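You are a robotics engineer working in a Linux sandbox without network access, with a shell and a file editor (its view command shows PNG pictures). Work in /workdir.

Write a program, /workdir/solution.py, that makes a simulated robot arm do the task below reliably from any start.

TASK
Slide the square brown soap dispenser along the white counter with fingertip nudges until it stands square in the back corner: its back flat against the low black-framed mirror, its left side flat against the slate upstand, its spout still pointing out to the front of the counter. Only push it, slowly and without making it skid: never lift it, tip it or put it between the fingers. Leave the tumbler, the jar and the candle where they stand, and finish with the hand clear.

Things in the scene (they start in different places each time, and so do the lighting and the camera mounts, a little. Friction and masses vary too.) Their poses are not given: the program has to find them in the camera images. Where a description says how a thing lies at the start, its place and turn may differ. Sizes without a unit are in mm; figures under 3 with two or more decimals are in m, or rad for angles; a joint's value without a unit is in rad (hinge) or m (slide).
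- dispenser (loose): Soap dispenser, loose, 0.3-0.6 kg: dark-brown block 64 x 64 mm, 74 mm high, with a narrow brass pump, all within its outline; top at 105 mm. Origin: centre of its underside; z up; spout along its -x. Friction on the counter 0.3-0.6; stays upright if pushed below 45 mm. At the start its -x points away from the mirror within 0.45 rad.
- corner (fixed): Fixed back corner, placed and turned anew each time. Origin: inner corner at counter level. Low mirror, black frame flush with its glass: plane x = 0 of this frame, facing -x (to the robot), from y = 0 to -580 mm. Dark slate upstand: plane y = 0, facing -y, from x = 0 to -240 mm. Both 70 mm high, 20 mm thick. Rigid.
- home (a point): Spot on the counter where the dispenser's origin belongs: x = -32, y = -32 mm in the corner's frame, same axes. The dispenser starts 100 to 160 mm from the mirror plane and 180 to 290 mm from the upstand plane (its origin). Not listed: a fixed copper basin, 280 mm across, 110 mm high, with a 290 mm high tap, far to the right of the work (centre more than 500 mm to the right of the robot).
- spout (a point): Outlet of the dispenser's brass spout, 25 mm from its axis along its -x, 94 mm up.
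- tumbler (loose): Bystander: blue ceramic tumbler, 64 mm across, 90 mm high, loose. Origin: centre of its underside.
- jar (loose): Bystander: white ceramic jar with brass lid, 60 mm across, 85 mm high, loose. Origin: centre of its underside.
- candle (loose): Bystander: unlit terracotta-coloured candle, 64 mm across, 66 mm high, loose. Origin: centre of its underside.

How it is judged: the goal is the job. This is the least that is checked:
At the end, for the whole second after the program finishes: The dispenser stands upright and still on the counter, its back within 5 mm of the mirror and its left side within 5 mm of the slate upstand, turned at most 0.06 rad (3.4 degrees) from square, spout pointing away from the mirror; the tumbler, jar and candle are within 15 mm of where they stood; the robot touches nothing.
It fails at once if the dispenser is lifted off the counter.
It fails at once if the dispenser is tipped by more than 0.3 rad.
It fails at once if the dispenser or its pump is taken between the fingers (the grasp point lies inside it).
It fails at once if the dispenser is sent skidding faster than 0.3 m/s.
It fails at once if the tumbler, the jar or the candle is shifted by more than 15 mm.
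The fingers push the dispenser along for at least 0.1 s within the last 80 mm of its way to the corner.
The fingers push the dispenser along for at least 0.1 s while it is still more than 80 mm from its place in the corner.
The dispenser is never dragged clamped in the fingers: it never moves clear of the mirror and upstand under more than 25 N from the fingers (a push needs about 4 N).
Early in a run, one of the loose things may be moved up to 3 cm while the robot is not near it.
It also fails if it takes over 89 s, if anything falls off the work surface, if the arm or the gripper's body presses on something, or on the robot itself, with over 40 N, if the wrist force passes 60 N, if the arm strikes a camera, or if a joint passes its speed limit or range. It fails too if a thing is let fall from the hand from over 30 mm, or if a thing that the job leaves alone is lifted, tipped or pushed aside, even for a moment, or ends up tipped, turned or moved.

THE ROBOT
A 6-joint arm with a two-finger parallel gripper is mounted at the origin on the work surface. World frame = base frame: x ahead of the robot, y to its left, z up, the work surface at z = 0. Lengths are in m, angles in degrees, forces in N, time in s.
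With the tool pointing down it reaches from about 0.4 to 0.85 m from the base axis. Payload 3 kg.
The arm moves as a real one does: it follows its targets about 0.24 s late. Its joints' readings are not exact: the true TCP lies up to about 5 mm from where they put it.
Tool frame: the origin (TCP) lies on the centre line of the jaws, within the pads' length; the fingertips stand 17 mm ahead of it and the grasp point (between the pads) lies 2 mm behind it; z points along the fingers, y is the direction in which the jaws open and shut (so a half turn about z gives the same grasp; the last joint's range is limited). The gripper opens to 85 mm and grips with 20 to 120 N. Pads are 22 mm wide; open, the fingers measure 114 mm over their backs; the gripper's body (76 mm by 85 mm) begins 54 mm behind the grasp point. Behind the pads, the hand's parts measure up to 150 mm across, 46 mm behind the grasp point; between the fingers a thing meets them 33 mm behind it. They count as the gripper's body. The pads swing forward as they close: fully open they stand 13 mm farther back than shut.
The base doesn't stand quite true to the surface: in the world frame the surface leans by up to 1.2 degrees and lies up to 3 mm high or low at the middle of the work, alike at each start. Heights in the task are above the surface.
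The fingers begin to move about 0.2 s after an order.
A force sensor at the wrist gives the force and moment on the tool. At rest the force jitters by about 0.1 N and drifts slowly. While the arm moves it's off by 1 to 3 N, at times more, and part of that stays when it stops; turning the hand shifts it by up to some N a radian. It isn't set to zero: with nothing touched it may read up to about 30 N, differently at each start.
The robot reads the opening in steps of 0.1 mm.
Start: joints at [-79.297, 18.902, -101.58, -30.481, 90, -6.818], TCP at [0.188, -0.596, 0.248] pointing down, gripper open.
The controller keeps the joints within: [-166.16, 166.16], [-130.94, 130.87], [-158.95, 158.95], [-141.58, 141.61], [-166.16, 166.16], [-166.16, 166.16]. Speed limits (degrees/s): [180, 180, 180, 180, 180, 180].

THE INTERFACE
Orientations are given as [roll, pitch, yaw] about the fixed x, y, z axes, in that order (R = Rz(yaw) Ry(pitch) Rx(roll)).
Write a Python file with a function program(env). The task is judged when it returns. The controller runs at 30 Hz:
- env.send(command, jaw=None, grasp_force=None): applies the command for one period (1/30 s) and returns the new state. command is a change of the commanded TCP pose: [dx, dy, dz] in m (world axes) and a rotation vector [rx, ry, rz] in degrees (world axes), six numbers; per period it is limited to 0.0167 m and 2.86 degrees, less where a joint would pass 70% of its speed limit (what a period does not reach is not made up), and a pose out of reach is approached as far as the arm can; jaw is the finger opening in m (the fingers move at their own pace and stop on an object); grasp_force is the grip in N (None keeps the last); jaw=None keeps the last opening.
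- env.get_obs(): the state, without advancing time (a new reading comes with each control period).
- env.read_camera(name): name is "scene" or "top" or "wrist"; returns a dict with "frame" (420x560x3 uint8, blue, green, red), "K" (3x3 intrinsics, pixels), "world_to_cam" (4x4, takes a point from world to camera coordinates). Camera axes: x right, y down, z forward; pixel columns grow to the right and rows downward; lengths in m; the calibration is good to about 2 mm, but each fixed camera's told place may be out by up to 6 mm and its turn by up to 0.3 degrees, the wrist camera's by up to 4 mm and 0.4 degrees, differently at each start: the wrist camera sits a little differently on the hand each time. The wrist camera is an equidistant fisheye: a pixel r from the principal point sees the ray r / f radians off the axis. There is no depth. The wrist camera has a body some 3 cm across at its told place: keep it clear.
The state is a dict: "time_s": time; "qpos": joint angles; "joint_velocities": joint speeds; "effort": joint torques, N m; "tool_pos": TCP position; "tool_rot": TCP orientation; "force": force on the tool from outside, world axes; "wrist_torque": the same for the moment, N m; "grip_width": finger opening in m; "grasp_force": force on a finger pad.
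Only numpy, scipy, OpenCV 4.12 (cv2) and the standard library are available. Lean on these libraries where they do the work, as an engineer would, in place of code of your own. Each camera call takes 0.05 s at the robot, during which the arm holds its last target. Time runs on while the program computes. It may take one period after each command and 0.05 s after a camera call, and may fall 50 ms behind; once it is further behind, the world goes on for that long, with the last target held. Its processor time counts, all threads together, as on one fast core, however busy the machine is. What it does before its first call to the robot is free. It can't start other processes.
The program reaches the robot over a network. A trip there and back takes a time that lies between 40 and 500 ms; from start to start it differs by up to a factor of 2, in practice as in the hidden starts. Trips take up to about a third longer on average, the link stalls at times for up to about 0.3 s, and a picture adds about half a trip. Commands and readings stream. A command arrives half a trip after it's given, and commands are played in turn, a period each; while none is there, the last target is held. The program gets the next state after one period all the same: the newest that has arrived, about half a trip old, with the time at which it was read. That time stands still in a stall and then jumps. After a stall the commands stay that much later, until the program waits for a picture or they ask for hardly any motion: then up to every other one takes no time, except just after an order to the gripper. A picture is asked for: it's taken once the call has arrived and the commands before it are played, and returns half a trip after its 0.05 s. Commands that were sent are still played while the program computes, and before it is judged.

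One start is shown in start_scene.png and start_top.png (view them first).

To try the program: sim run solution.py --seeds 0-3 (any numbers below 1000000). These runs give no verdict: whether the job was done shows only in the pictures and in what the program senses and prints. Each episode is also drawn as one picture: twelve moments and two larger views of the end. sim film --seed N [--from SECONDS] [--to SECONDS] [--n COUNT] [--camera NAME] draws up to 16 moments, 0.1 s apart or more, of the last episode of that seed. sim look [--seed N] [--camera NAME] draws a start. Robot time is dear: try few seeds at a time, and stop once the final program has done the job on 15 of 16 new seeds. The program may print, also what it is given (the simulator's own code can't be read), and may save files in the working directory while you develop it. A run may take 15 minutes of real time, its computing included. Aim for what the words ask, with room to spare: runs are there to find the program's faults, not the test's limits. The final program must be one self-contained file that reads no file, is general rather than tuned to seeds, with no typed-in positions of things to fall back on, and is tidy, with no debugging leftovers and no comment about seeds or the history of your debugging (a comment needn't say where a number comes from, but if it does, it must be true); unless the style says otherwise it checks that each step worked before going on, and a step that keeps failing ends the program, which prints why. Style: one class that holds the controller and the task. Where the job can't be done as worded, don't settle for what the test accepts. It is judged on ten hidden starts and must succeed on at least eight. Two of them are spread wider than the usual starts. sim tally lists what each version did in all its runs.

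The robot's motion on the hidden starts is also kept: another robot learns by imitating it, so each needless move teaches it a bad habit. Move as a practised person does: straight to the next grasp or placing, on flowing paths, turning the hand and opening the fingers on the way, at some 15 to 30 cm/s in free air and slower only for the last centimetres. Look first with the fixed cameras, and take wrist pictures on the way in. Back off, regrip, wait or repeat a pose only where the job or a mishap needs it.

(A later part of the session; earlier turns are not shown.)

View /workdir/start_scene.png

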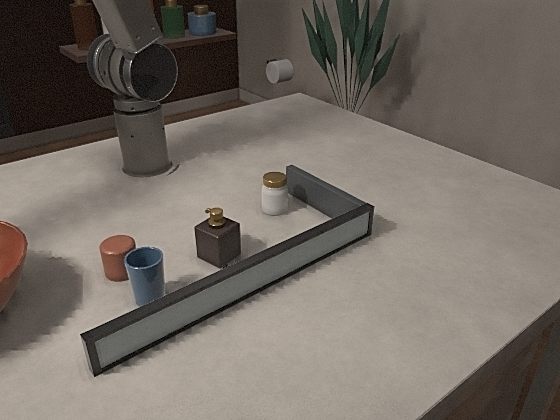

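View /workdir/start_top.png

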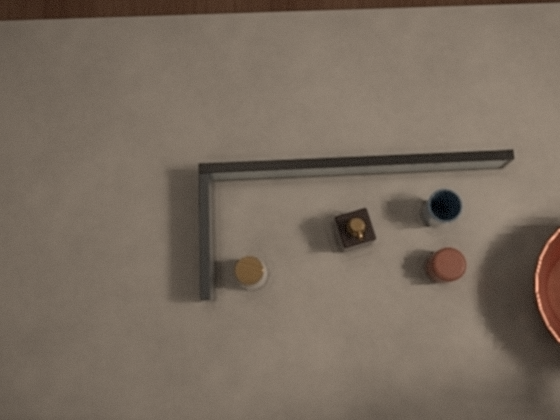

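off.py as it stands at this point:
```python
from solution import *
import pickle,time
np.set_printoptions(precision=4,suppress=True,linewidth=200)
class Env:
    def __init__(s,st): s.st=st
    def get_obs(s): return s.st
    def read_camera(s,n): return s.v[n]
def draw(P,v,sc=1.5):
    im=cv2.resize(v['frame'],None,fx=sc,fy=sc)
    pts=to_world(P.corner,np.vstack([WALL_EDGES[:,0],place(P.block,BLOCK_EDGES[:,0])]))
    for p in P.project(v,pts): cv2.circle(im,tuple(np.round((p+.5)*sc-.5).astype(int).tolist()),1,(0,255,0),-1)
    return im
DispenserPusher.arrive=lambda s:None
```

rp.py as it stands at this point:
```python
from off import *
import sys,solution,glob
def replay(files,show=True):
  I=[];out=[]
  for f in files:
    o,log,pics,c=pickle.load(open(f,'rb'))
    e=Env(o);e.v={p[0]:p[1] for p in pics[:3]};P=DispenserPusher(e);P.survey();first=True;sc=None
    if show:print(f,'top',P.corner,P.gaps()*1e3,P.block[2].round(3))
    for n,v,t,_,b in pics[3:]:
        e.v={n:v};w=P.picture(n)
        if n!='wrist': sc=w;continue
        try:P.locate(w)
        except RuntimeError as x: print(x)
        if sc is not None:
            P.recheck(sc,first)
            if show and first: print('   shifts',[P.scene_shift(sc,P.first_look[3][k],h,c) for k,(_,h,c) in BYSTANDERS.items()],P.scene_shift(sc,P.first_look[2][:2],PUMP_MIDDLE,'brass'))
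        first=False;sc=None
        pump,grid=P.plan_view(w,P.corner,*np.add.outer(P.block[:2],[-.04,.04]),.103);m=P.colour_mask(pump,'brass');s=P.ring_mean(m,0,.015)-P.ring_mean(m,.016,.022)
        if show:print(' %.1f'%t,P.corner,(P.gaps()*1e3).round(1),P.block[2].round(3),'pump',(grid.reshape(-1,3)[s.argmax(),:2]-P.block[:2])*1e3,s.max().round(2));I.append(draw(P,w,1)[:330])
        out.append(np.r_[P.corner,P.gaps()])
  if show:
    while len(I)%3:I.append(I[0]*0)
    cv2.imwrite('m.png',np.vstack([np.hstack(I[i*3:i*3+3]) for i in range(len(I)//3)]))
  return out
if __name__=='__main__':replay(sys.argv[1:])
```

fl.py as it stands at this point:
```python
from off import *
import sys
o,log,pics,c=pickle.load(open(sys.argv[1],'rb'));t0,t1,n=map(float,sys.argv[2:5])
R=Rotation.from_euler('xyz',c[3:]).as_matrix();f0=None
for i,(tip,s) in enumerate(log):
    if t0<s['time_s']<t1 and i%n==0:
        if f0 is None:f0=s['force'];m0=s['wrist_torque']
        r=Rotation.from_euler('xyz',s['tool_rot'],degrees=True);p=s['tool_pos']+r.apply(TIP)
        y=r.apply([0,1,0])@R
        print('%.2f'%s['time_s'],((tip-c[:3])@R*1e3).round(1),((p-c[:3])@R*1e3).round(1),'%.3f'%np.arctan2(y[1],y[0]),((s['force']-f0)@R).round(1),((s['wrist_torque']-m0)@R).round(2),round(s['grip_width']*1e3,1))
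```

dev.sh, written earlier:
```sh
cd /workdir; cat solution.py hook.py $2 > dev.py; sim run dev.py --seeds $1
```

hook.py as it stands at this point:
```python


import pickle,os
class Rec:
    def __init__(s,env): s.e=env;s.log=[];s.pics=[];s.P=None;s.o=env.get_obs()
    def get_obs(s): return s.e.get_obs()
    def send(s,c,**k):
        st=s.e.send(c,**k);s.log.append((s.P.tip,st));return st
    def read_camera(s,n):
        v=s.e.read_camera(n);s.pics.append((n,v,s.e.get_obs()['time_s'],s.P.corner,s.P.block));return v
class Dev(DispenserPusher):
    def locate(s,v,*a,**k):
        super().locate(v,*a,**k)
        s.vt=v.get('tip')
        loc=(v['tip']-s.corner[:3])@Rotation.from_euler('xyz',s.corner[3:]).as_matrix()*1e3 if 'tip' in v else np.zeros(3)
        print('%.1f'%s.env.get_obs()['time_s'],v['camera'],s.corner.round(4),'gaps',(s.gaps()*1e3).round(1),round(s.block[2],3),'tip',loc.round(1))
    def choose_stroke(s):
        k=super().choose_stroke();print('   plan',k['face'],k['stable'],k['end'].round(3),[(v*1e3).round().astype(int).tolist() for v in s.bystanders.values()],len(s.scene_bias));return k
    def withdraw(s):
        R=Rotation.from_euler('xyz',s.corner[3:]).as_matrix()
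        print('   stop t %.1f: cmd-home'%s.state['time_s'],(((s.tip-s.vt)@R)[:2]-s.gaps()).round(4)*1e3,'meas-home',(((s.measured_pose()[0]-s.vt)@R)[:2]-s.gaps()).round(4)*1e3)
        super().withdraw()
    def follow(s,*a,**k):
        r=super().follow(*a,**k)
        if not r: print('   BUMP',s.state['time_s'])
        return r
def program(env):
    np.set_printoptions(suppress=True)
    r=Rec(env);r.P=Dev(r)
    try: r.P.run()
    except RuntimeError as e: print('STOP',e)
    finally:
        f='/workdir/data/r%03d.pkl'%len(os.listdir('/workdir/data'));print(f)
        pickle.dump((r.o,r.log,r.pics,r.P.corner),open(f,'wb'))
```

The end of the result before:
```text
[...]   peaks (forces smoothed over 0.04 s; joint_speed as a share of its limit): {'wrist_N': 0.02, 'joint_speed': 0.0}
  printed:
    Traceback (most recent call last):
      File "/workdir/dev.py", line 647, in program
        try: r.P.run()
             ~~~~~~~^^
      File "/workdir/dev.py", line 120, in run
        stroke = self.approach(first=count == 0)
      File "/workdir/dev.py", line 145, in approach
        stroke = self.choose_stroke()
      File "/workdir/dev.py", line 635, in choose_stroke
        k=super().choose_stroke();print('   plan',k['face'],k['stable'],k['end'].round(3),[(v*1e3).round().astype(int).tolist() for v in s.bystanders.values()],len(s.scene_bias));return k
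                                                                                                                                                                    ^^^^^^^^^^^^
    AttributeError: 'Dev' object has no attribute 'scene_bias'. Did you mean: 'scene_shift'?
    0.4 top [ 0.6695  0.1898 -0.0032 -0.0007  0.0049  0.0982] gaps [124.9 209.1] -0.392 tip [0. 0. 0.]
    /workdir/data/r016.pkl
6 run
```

```bash
cd /workdir; sed -i 's/,len(s.scene_bias)//' hook.py; sh dev.sh 4-9
```

```text
seed 4: ran (18.12 s, 0.38 s of it while the program computed)
  peaks (forces smoothed over 0.04 s; joint_speed as a share of its limit): {'wrist_N': 9.37, 'joint_speed': 0.28}
  printed:
    0.4 top [ 0.625   0.2266 -0.0055 -0.0022  0.0074 -0.0641] gaps [ 74.  197.8] -0.014 tip [0. 0. 0.]
       plan 1 True [-0.036 -0.056 -0.   ] [[-80, -432], [-184, -430], [-186, -52]]
    4.9 wrist [ 0.628   0.2266 -0.0085 -0.0069  0.0069 -0.0528] gaps [ 75.7 197.6] -0.032 tip [-120.8 -274.7  132.5]
       plan 1 True [-0.036 -0.056 -0.   ] [[-80, -432], [-184, -430], [-186, -52]]
    11.3 wrist [ 0.6312  0.2276 -0.0085 -0.0111  0.0047 -0.0574] gaps [ 9.7 23.9] 0.0 tip [-46.8 -89.9  32.2]
       stop t 14.5: cmd-home [ 1.  -0.2] meas-home [ 1.3 -1.7]
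    16.7 wrist [ 0.6301  0.2238 -0.0064 -0.0075  0.0043 -0.0652] gaps [ 0.3 -1.6] -0.001 tip [-34.  -77.3 127.1]
    Stroke 1: 0.3 mm from the mirror, -1.6 mm from the upstand, turned -0.001 rad.
    Done: the dispenser stands square in the corner.
    /workdir/data/r019.pkl
seed 5: ran (33.22 s, 0.59 s of it while the program computed)
  peaks (forces smoothed over 0.04 s; joint_speed as a share of its limit): {'wrist_N': 20.07, 'joint_speed': 0.46}
  printed:
    0.6 top [ 0.6279  0.2614 -0.0049  0.0005  0.0072 -0.0164] gaps [124.3 146.6] -0.239 tip [0. 0. 0.]
       plan 1 True [-0.036 -0.056 -0.   ] [[-188, -450], [-186, -44], [-92, -446]]
    5.8 wrist [ 0.6307  0.2663 -0.0065 -0.0033  0.0075 -0.0104] gaps [125.3 150.8] -0.251 tip [-178.5 -225.1  131.4]
       plan 1 True [-0.036 -0.056 -0.   ] [[-188, -450], [-186, -44], [-92, -446]]
    12.7 wrist [ 0.6322  0.264  -0.0081 -0.0065  0.0141 -0.0173] gaps [ 9.4 19.9] -0.021 tip [-45.3 -90.2  33.6]
       stop t 17.4: cmd-home [0.6 3.2] meas-home [0.8 1.5]
    19.9 wrist [ 0.63    0.2609 -0.0058 -0.008   0.0155 -0.0206] gaps [ 3.7 -1.6] 0.003 tip [-33.5 -79.2 126.8]
    Stroke 1: 3.7 mm from the mirror, -1.6 mm from the upstand, turned 0.003 rad.
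       plan 0 True [-0.041 -0.03   0.   ] [[-188, -450], [-186, -44], [-92, -446]]
    22.4 wrist [ 0.6318  0.2557 -0.0051 -0.009   0.0158 -0.0192] gaps [ 3.3 -1.9] -0.007 tip [-88.4 -33.9 129.5]
       plan 0 True [-0.04 -0.03  0.  ] [[-188, -450], [-186, -44], [-92, -446]]
    25.2 wrist [ 0.6319  0.256  -0.0055 -0.0081  0.0166 -0.0171] gaps [ 3.2 -1.7] -0.008 tip [-72.3 -38.8  33.3]
       stop t 29.2: cmd-home [3.6 1. ] meas-home [2.5 0.9]
    31.7 wrist [ 0.6317  0.2556 -0.0052 -0.0093  0.0175 -0.0184] gaps [-0.5 -1.9] -0.003 tip [-80.3 -39.6 128.3]
    Stroke 2: -0.5 mm from the mirror, -1.9 mm from the upstand, turned -0.003 rad.
    Done: the dispenser stands square in the corner.
    /workdir/data/r020.pkl
seed 6: ran (34.13 s, 0.45 s of it while the program computed)
  peaks (forces smoothed over 0.04 s; joint_speed as a share of its limit): {'wrist_N': 1.83, 'joint_speed': 0.54}
  printed:
    0.4 top [ 0.5701  0.2537 -0.0033 -0.0022  0.0063  0.0104] gaps [ 85.7 243.9] 0.309 tip [0. 0. 0.]
       plan 1 True [-0.036 -0.056 -0.   ] [[-202, -42], [-186, -456], [-100, -452]]
    6.4 wrist [ 0.5699  0.2541 -0.0021 -0.0055  0.0059  0.0127] gaps [ 85.2 240.8] 0.288 tip [-310.5 -473.2  126.9]
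       plan 1 True [-0.036 -0.056 -0.   ] [[-202, -42], [-186, -456], [-100, -452]]
    16.8 wrist [ 0.5734  0.2591 -0.0046 -0.0086  0.0117  0.0101] gaps [ 74.5 244.4] 0.308 tip [-389.7 -330.   122.6]
       stop t 16.4: cmd-home [ -74.5 -244.4] meas-home [ -74.5 -244.4]
    18.2 wrist [ 0.5786  0.2617 -0.0074 -0.0099  0.0157  0.0089] gaps [ 79.3 247.4] 0.296 tip [-395.5 -333.6  147.8]
    Stroke 1: 79.3 mm from the mirror, 247.4 mm from the upstand, turned 0.296 rad.
       plan 1 True [-0.036 -0.056 -0.   ] [[-202, -42], [-186, -456], [-100, -452]]
    22.1 wrist [ 0.5807  0.2642 -0.0083 -0.0104  0.0197  0.0089] gaps [ 81.6 247.8] 0.303 tip [-395.1 -404.9  124.7]
       plan 1 True [-0.036 -0.056 -0.   ] [[-200, -44], [-186, -456], [-100, -452]]
    STOP the wrist camera does not show the dispenser
    /workdir/data/r021.pkl
seed 7: ran (18.51 s, 0.36 s of it while the program computed)
  peaks (forces smoothed over 0.04 s; joint_speed as a share of its limit): {'wrist_N': 10.17, 'joint_speed': 0.26}
  printed:
    0.4 top [ 0.56    0.2893 -0.0048 -0.003   0.006  -0.0241] gaps [ 79.  205.9] -0.202 tip [0. 0. 0.]
       plan 1 True [-0.036 -0.056 -0.   ] [[-194, -60], [-80, -436], [-196, -452]]
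    5.1 wrist [ 0.5593  0.2893 -0.0041 -0.0064  0.0068 -0.0183] gaps [ 80.4 206.2] -0.208 tip [-128.6 -280.6  129.2]
       plan 1 True [-0.036 -0.056 -0.   ] [[-194, -60], [-80, -436], [-198, -452]]
    11.4 wrist [ 0.5637  0.2896 -0.0059 -0.0094  0.0128 -0.0233] gaps [24.5 25.8] 0.002 tip [-48.4 -89.8  33.7]
       stop t 14.8: cmd-home [-11.6  -0. ] meas-home [-11.4  -1.5]
    17.1 wrist [ 0.562   0.2861 -0.0039 -0.0089  0.014  -0.0286] gaps [-0.2 -1.5] -0.004 tip [-33.6 -75.6 126.9]
    Stroke 1: -0.2 mm from the mirror, -1.5 mm from the upstand, turned -0.004 rad.
    Done: the dispenser stands square in the corner.
    /workdir/data/r018.pkl
seed 8: ran (20.97 s, 0.29 s of it while the program computed)
  peaks (forces smoothed over 0.04 s; joint_speed as a share of its limit): {'wrist_N': 10.71, 'joint_speed': 0.26}
  printed:
    0.5 top [ 0.6421  0.2441 -0.0032 -0.0017  0.0071  0.1002] gaps [120.3 204.9] -0.225 tip [0. 0. 0.]
       plan 1 True [-0.036 -0.056 -0.   ] [[-196, -68], [-94, -440], [-182, -456]]
    5.7 wrist [ 0.6394  0.2437 -0.0053 -0.0038  0.0075  0.1035] gaps [121.7 205.2] -0.227 tip [-168.5 -278.8  132.1]
       plan 1 True [-0.036 -0.056 -0.   ] [[-194, -68], [-94, -440], [-180, -456]]
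    12.9 wrist [ 0.6409  0.2429 -0.0055 -0.0065  0.0107  0.0925] gaps [ 9.2 25.4] 0.003 tip [-44.6 -88.5  32.4]
       stop t 16.9: cmd-home [1.  1.4] meas-home [ 1.  -0.4]
    19.5 wrist [ 0.6405  0.2403 -0.0026 -0.0047  0.006   0.0901] gaps [ 0.3 -1.6] 0.006 tip [-33.5 -74.  126.6]
    Stroke 1: 0.3 mm from the mirror, -1.6 mm from the upstand, turned 0.006 rad.
    Done: the dispenser stands square in the corner.
    /workdir/data/r023.pkl
seed 9: ran (19.23 s, 0.36 s of it while the program computed)
  peaks (forces smoothed over 0.04 s; joint_speed as a share of its limit): {'wrist_N': 9.76, 'joint_speed': 0.26}
  printed:
    0.4 top [ 0.6695  0.1898 -0.0032 -0.0007  0.0049  0.0982] gaps [124.9 209.1] -0.392 tip [0. 0. 0.]
       plan 1 True [-0.036 -0.056 -0.   ] [[-92, -438], [-202, -48], [-194, -438]]
    5.0 wrist [ 0.6627  0.1892 -0.0034 -0.0041  0.006   0.1007] gaps [126.1 213.5] -0.398 tip [-175.7 -280.3  129.9]
       plan 1 True [-0.036 -0.056 -0.   ] [[-92, -438], [-202, -48], [-194, -438]]
    12.0 wrist [ 0.6652  0.1864 -0.0046 -0.0069  0.0065  0.0934] gaps [ 7.1 26.5] 0.004 tip [-46.  -90.2  32.8]
       stop t 15.5: cmd-home [1.  0.2] meas-home [ 0.9 -1.4]
    17.8 wrist [ 0.6635  0.1831 -0.0012 -0.008   0.0052  0.0921] gaps [-0.6 -2. ] 0.004 tip [-35.3 -75.6 126.1]
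    Stroke 1: -0.6 mm from the mirror, -2.0 mm from the upstand, turned 0.004 rad.
    Done: the dispenser stands square in the corner.
    /workdir/data/r022.pkl
seed 4 drawn, picture: /workdir/pics/film_23_4.png
seed 5 drawn, picture: /workdir/pics/film_23_5.png
seed 6 drawn, picture: /workdir/pics/film_23_6.png
seed 7 drawn, picture: /workdir/pics/film_23_7.png
seed 8 drawn, picture: /workdir/pics/film_23_8.png
seed 9 drawn, picture: /workdir/pics/film_23_9.png
6 run
```

View /workdir/pics/film_23_6.png

```bash
cd /workdir; python3 - <<'E'
from off import *
o,log,pics,c=pickle.load(open('data/r021.pkl','rb'))
for tip,s in log[:150:5]:
    r=Rotation.from_euler('xyz',s['tool_rot'],degrees=True);print('%.2f'%s['time_s'],tip,s['tool_pos']+r.apply(TIP),s['tool_rot'].round(),s['qpos'].round())
E
python3 rp.py data/r018.pkl data/r020.pkl; python3 fl.py data/r020.pkl 12.7 18 8;python3 fl.py data/r020.pkl 25.2 30 8
```

View /workdir/m.png

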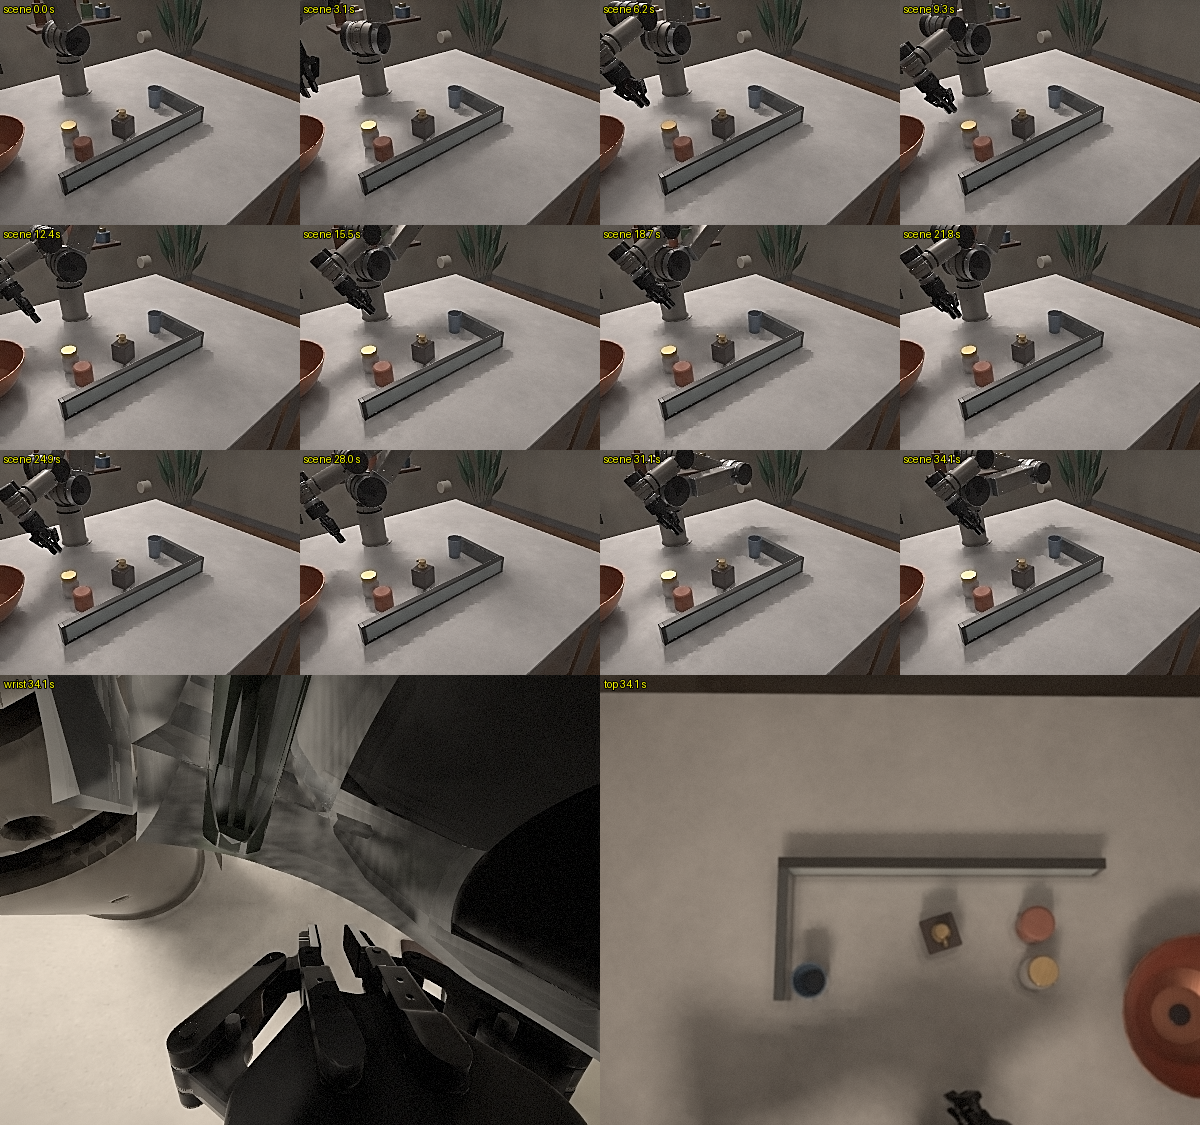

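```text
1.30 [ 0.1913 -0.6063  0.2307] [ 0.1913 -0.6063  0.2307] [-180.    0.  -72.] [ -79.   19. -102.  -30.   90.   -7.]
1.47 [ 0.1915 -0.5982  0.233 ] [ 0.1913 -0.6063  0.2307] [-180.    0.  -72.] [ -79.   19. -102.  -30.   90.   -7.]
1.64 [ 0.1941 -0.5741  0.2387] [ 0.1913 -0.6063  0.231 ] [-180.    0.  -73.] [ -79.   19. -102.  -30.   90.   -7.]
1.80 [ 0.2037 -0.5354  0.2446] [ 0.1908 -0.6031  0.2355] [180.  -0. -75.] [ -79.   18. -102.  -30.   90.   -5.]
1.94 [ 0.2197 -0.4947  0.2471] [ 0.1921 -0.589   0.2392] [179.   0. -79.] [ -79.   16. -104.  -30.   89.    0.]
2.12 [ 0.2395 -0.4557  0.2464] [ 0.1999 -0.5561  0.2454] [178.   1. -88.] [ -77.   12. -108.  -28.   88.   12.]
2.31 [ 0.2616 -0.418   0.2432] [ 0.2151 -0.5148  0.2494] [ 177.    1. -101.] [ -73.    7. -111.  -26.   87.   28.]
2.44 [ 0.2851 -0.3814  0.238 ] [ 0.2295 -0.4838  0.2499] [ 175.    1. -110.] [ -71.    4. -113.  -24.   87.   40.]
2.62 [ 0.3094 -0.3456  0.231 ] [ 0.2512 -0.443   0.248 ] [ 173.    1. -124.] [ -66.    2. -115.  -21.   87.   57.]
2.80 [ 0.3339 -0.3103  0.2226] [ 0.2737 -0.4053  0.2436] [ 172.   -0. -136.] [ -62.    0. -116.  -18.   87.   74.]
2.97 [ 0.3582 -0.2753  0.2127] [ 0.2975 -0.3694  0.2375] [ 171.   -1. -148.] [ -58.   -1. -117.  -17.   89.   90.]
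3.12 [ 0.3819 -0.2402  0.2014] [ 0.3195 -0.3375  0.2306] [ 170.   -2. -159.] [ -55.   -1. -117.  -16.   90.  105.]
3.28 [ 0.4045 -0.2049  0.1886] [ 0.3428 -0.3008  0.2227] [ 169.   -4. -172.] [ -51.   -1. -118.  -16.   93.  121.]
3.46 [ 0.4252 -0.169   0.1744] [ 0.3683 -0.264   0.2126] [168.  -5. 175.] [ -47.   -0. -120.  -18.   95.  138.]
3.62 [ 0.4431 -0.1324  0.1587] [ 0.3906 -0.23    0.2005] [168.  -7. 163.] [ -43.    1. -122.  -21.   98.  153.]
3.79 [ 0.456  -0.0976  0.1425] [ 0.3896 -0.2163  0.1861] [166.  -8. 154.] [ -44.    1. -125.  -24.  100.  162.]
3.95 [ 0.4613 -0.0758  0.1319] [ 0.3645 -0.221   0.169 ] [164. -10. 147.] [ -48.    0. -129.  -26.  103.  165.]
4.52 [ 0.4626 -0.0683  0.1281] [ 0.2726 -0.2231  0.132 ] [158. -12. 130.] [ -63.   -6. -144.  -31.  108.  166.]
4.65 [ 0.4626 -0.0683  0.1281] [ 0.2685 -0.2225  0.1303] [158. -12. 130.] [ -64.   -7. -145.  -32.  108.  166.]
4.84 [ 0.4626 -0.0683  0.1281] [ 0.2666 -0.2224  0.1295] [158. -12. 129.] [ -64.   -7. -145.  -32.  109.  166.]
5.00 [ 0.4626 -0.0683  0.1281] [ 0.2663 -0.2223  0.1293] [158. -12. 129.] [ -64.   -7. -145.  -32.  109.  166.]
5.16 [ 0.4626 -0.0683  0.1281] [ 0.2661 -0.2223  0.1293] [158. -12. 129.] [ -64.   -7. -145.  -32.  109.  166.]
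5.35 [ 0.4626 -0.0683  0.1281] [ 0.2661 -0.2223  0.1293] [158. -12. 129.] [ -64.   -7. -146.  -32.  109.  166.]
5.51 [ 0.4626 -0.0683  0.1281] [ 0.2661 -0.2223  0.1292] [158. -12. 129.] [ -64.   -7. -146.  -32.  109.  166.]
5.68 [ 0.4626 -0.0683  0.1281] [ 0.2661 -0.2223  0.1293] [158. -12. 129.] [ -64.   -7. -146.  -32.  109.  166.]
5.83 [ 0.4626 -0.0683  0.1281] [ 0.2661 -0.2223  0.1293] [158. -12. 129.] [ -64.   -7. -146.  -32.  109.  166.]
6.43 [ 0.2661 -0.2223  0.1292] [ 0.2661 -0.2223  0.1292] [158. -12. 129.] [ -64.   -7. -146.  -32.  109.  166.]
6.60 [ 0.2765 -0.214   0.1288] [ 0.2661 -0.2223  0.1292] [158. -12. 129.] [ -64.   -7. -146.  -32.  109.  166.]
6.76 [ 0.2869 -0.2056  0.1283] [ 0.266  -0.2221  0.1291] [158. -12. 129.] [ -64.   -7. -146.  -32.  109.  166.]
6.88 [ 0.2973 -0.1973  0.1278] [ 0.2662 -0.2209  0.129 ] [158. -12. 129.] [ -64.   -7. -146.  -32.  109.  166.]
data/r018.pkl top [ 0.56    0.2893 -0.0048 -0.003   0.006  -0.0241] [ 79.0181 205.8895] -0.202
   shifts [array([0., 0.]), array([0., 0.]), array([-0.002,  0.   ])] [0. 0.]
 5.0 [ 0.5593  0.289  -0.0041 -0.0064  0.0068 -0.0183] [ 80.4 205.9] -0.208 pump [0. 0.] 0.82
 11.4 [ 0.5637  0.2896 -0.0059 -0.0094  0.0128 -0.0233] [24.5 25.8] 0.002 pump [-2. -2.] 0.52
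 17.1 [ 0.562   0.2861 -0.0039 -0.0089  0.014  -0.0286] [-0.2 -1.5] -0.004 pump [-2. -2.] 0.72
data/r020.pkl top [ 0.6279  0.2614 -0.0049  0.0005  0.0072 -0.0164] [124.2895 146.5969] -0.239
   shifts [array([0., 0.]), array([0., 0.]), array([0., 0.])] [0. 0.]
 5.8 [ 0.6306  0.262  -0.0065 -0.0033  0.0075 -0.0104] [125.3 146.6] -0.251 pump [-2.  0.] 0.77
 12.6 [ 0.6322  0.264  -0.0081 -0.0065  0.0141 -0.0173] [ 9.4 19.9] -0.021 pump [2. 0.] 0.71
 19.9 [ 0.63    0.2609 -0.0058 -0.008   0.0155 -0.0206] [ 3.7 -1.6] 0.003 pump [-2.  0.] 0.8
 22.4 [ 0.6318  0.2557 -0.0051 -0.009   0.0158 -0.0192] [ 3.3 -1.9] -0.007 pump [-2.  0.] 0.88
 25.1 [ 0.6319  0.256  -0.0055 -0.0081  0.0166 -0.0171] [ 3.2 -1.7] -0.008 pump [-2.  0.] 0.83
 31.6 [ 0.6317  0.2556 -0.0052 -0.0093  0.0175 -0.0184] [-0.5 -1.9] -0.003 pump [-2. -2.] 0.87
12.96 [-44.3 -81.2  29.8] [-44.7 -82.3  30.4] 0.007 [0. 0. 0.] [0. 0. 0.] 22.0
13.23 [-42.4 -78.   30. ] [-44.4 -82.2  30.5] 0.007 [-0.3  0.1 -0.2] [ 0.   -0.01 -0.01] 22.0
13.50 [-39.3 -72.7  30.2] [-42.8 -82.1  31.2] 0.007 [-0.1 -0.1 -0.1] [ 0.01 -0.01 -0.02] 22.0
13.76 [-36.5 -68.1  30.3] [-39.9 -79.1  32.9] 0.005 [ 0.4 -2.  -1.3] [-0.36  0.04 -0.09] 22.0
14.03 [-35.2 -65.9  30.4] [-37.8 -71.9  32.7] 0.007 [-0.1 -0.9  1.1] [-0.14 -0.   -0.03] 22.0
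14.30 [-34.9 -65.2  30.4] [-36.2 -67.9  31.4] 0.007 [ 0.1 -0.7  0.7] [-0.13  0.   -0.01] 22.0
14.55 [-34.9 -64.6  30.4] [-35.2 -66.2  31.1] 0.007 [-0.5 -1.   1.1] [-0.12  0.06 -0.  ] 22.0
14.83 [-34.9 -64.1  30.4] [-34.8 -65.3  31.1] 0.007 [-0.5 -1.2  1.4] [-0.14  0.03 -0.02] 22.0
15.09 [-34.9 -63.6  30.5] [-34.8 -64.7  31.1] 0.007 [-0.5 -0.8  1.3] [-0.14  0.02 -0.03] 22.0
15.26 [-34.9 -63.   30.5] [-34.8 -64.3  31. ] 0.007 [-0.7 -1.   1.3] [-0.13  0.03 -0.03] 22.0
15.61 [-34.9 -62.5  30.5] [-34.8 -63.7  31. ] 0.007 [-0.5 -1.   1.1] [-0.11  0.02 -0.03] 22.0
15.82 [-34.9 -62.   30.5] [-34.8 -63.2  31. ] 0.007 [-0.3 -1.2  1.2] [-0.13  0.02 -0.03] 22.0
16.17 [-34.9 -61.4  30.5] [-34.8 -62.5  31. ] 0.007 [-0.3 -1.2  1. ] [-0.15  0.   -0.05] 22.0
16.40 [-34.9 -60.9  30.5] [-34.8 -62.   31. ] 0.007 [-0.1 -1.3  0.7] [-0.14 -0.02 -0.03] 22.0
16.70 [-34.9 -60.4  30.5] [-34.8 -61.5  31. ] 0.007 [ 0.1 -1.1  0.8] [-0.15 -0.04 -0.04] 22.0
16.97 [-34.9 -59.8  30.5] [-34.8 -60.9  31. ] 0.007 [ 0.2 -1.   1.1] [-0.15 -0.02 -0.04] 22.0
17.23 [-34.9 -59.3  30.5] [-34.7 -60.6  31. ] 0.007 [-0.8 -2.8  1.6] [-0.39  0.1  -0.04] 22.0
17.50 [-34.9 -58.8  30.5] [-34.7 -60.3  31. ] 0.007 [-2.  -5.6  2.5] [-0.86  0.29 -0.1 ] 22.0
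17.76 [-34.5 -64.7  30.9] [-34.6 -60.3  31. ] 0.006 [-2.8 -7.8  3.1] [-1.19  0.4  -0.11] 22.0
25.38 [-72.2 -38.2  32.1] [-72.  -38.2  32.5] -1.571 [0. 0. 0.] [0. 0. 0.] 22.0
25.67 [-72.3 -39.2  32.9] [-72.  -38.2  32.5] -1.571 [0.1 0.1 0. ] [-0.    0.01 -0.01] 22.0
25.93 [-71.8 -39.3  32.9] [-71.9 -38.8  32.4] -1.571 [-0.2  0.3  0.1] [0.03 0.02 0.01] 22.0
26.21 [-71.3 -39.3  32.9] [-71.8 -39.3  32.1] -1.571 [-0.3  0.1  0.3] [0.02 0.01 0.02] 22.0
26.47 [-70.8 -39.3  32.9] [-71.9 -39.5  31.7] -1.572 [ 0.   0.2 -0.7] [ 0.02 -0.   -0.  ] 22.0
26.73 [-70.2 -39.3  32.9] [-71.4 -39.5  33. ] -1.571 [-0.   0.3  0.2] [ 0.03 -0.01 -0.02] 22.0
27.00 [-69.7 -39.3  32.9] [-71.5 -39.7  32.8] -1.572 [0.  0.3 0.3] [ 0.04  0.01 -0.01] 22.0
27.25 [-69.2 -39.3  32.9] [-71.  -39.7  32.8] -1.572 [-0.5  0.1  0.3] [0.03 0.01 0.01] 22.0
27.45 [-68.6 -39.3  32.9] [-70.1 -39.6  33.2] -1.571 [-1.1 -0.  -0.6] [-0.04  0.22  0.02] 22.0
27.78 [-68.1 -39.3  32.9] [-69.1 -39.4  33.6] -1.571 [-1.7 -0.9 -0.5] [-0.18  0.26  0.  ] 22.0
28.07 [-67.6 -39.3  32.9] [-68.6 -39.4  33.7] -1.571 [-1.6 -0.5 -0.4] [-0.11  0.22  0.01] 22.0
28.29 [-67.  -39.3  32.9] [-68.1 -39.3  33.7] -1.571 [-1.1 -0.2 -1. ] [-0.09  0.22  0.02] 22.0
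28.60 [-66.5 -39.3  32.9] [-67.5 -39.3  33.8] -1.571 [-1.4  0.1 -0.7] [-0.04  0.23  0.04] 22.0
28.88 [-66.  -39.3  32.9] [-66.9 -39.3  33.9] -1.571 [-1.2  0.1 -0.5] [-0.04  0.22  0.04] 22.0
29.06 [-65.4 -39.3  32.9] [-66.5 -39.4  34. ] -1.571 [-1.2 -0.2 -0.8] [-0.04  0.22  0.05] 22.0
29.39 [-68.8 -39.2  33.5] [-66.1 -39.3  33.8] -1.571 [-9.  -1.5  2.2] [-0.19  1.42  0.16] 22.0
29.66 [-75.4 -39.   33.8] [-66.  -39.2  33.7] -1.571 [-16.9  -4.8   7.3] [-0.66  2.59  0.22] 22.0
29.93 [-79.  -38.9  42.8] [-65.9 -39.2  33.7] -1.571 [-18.   -5.6   8.6] [-0.73  2.74  0.26] 22.0
```

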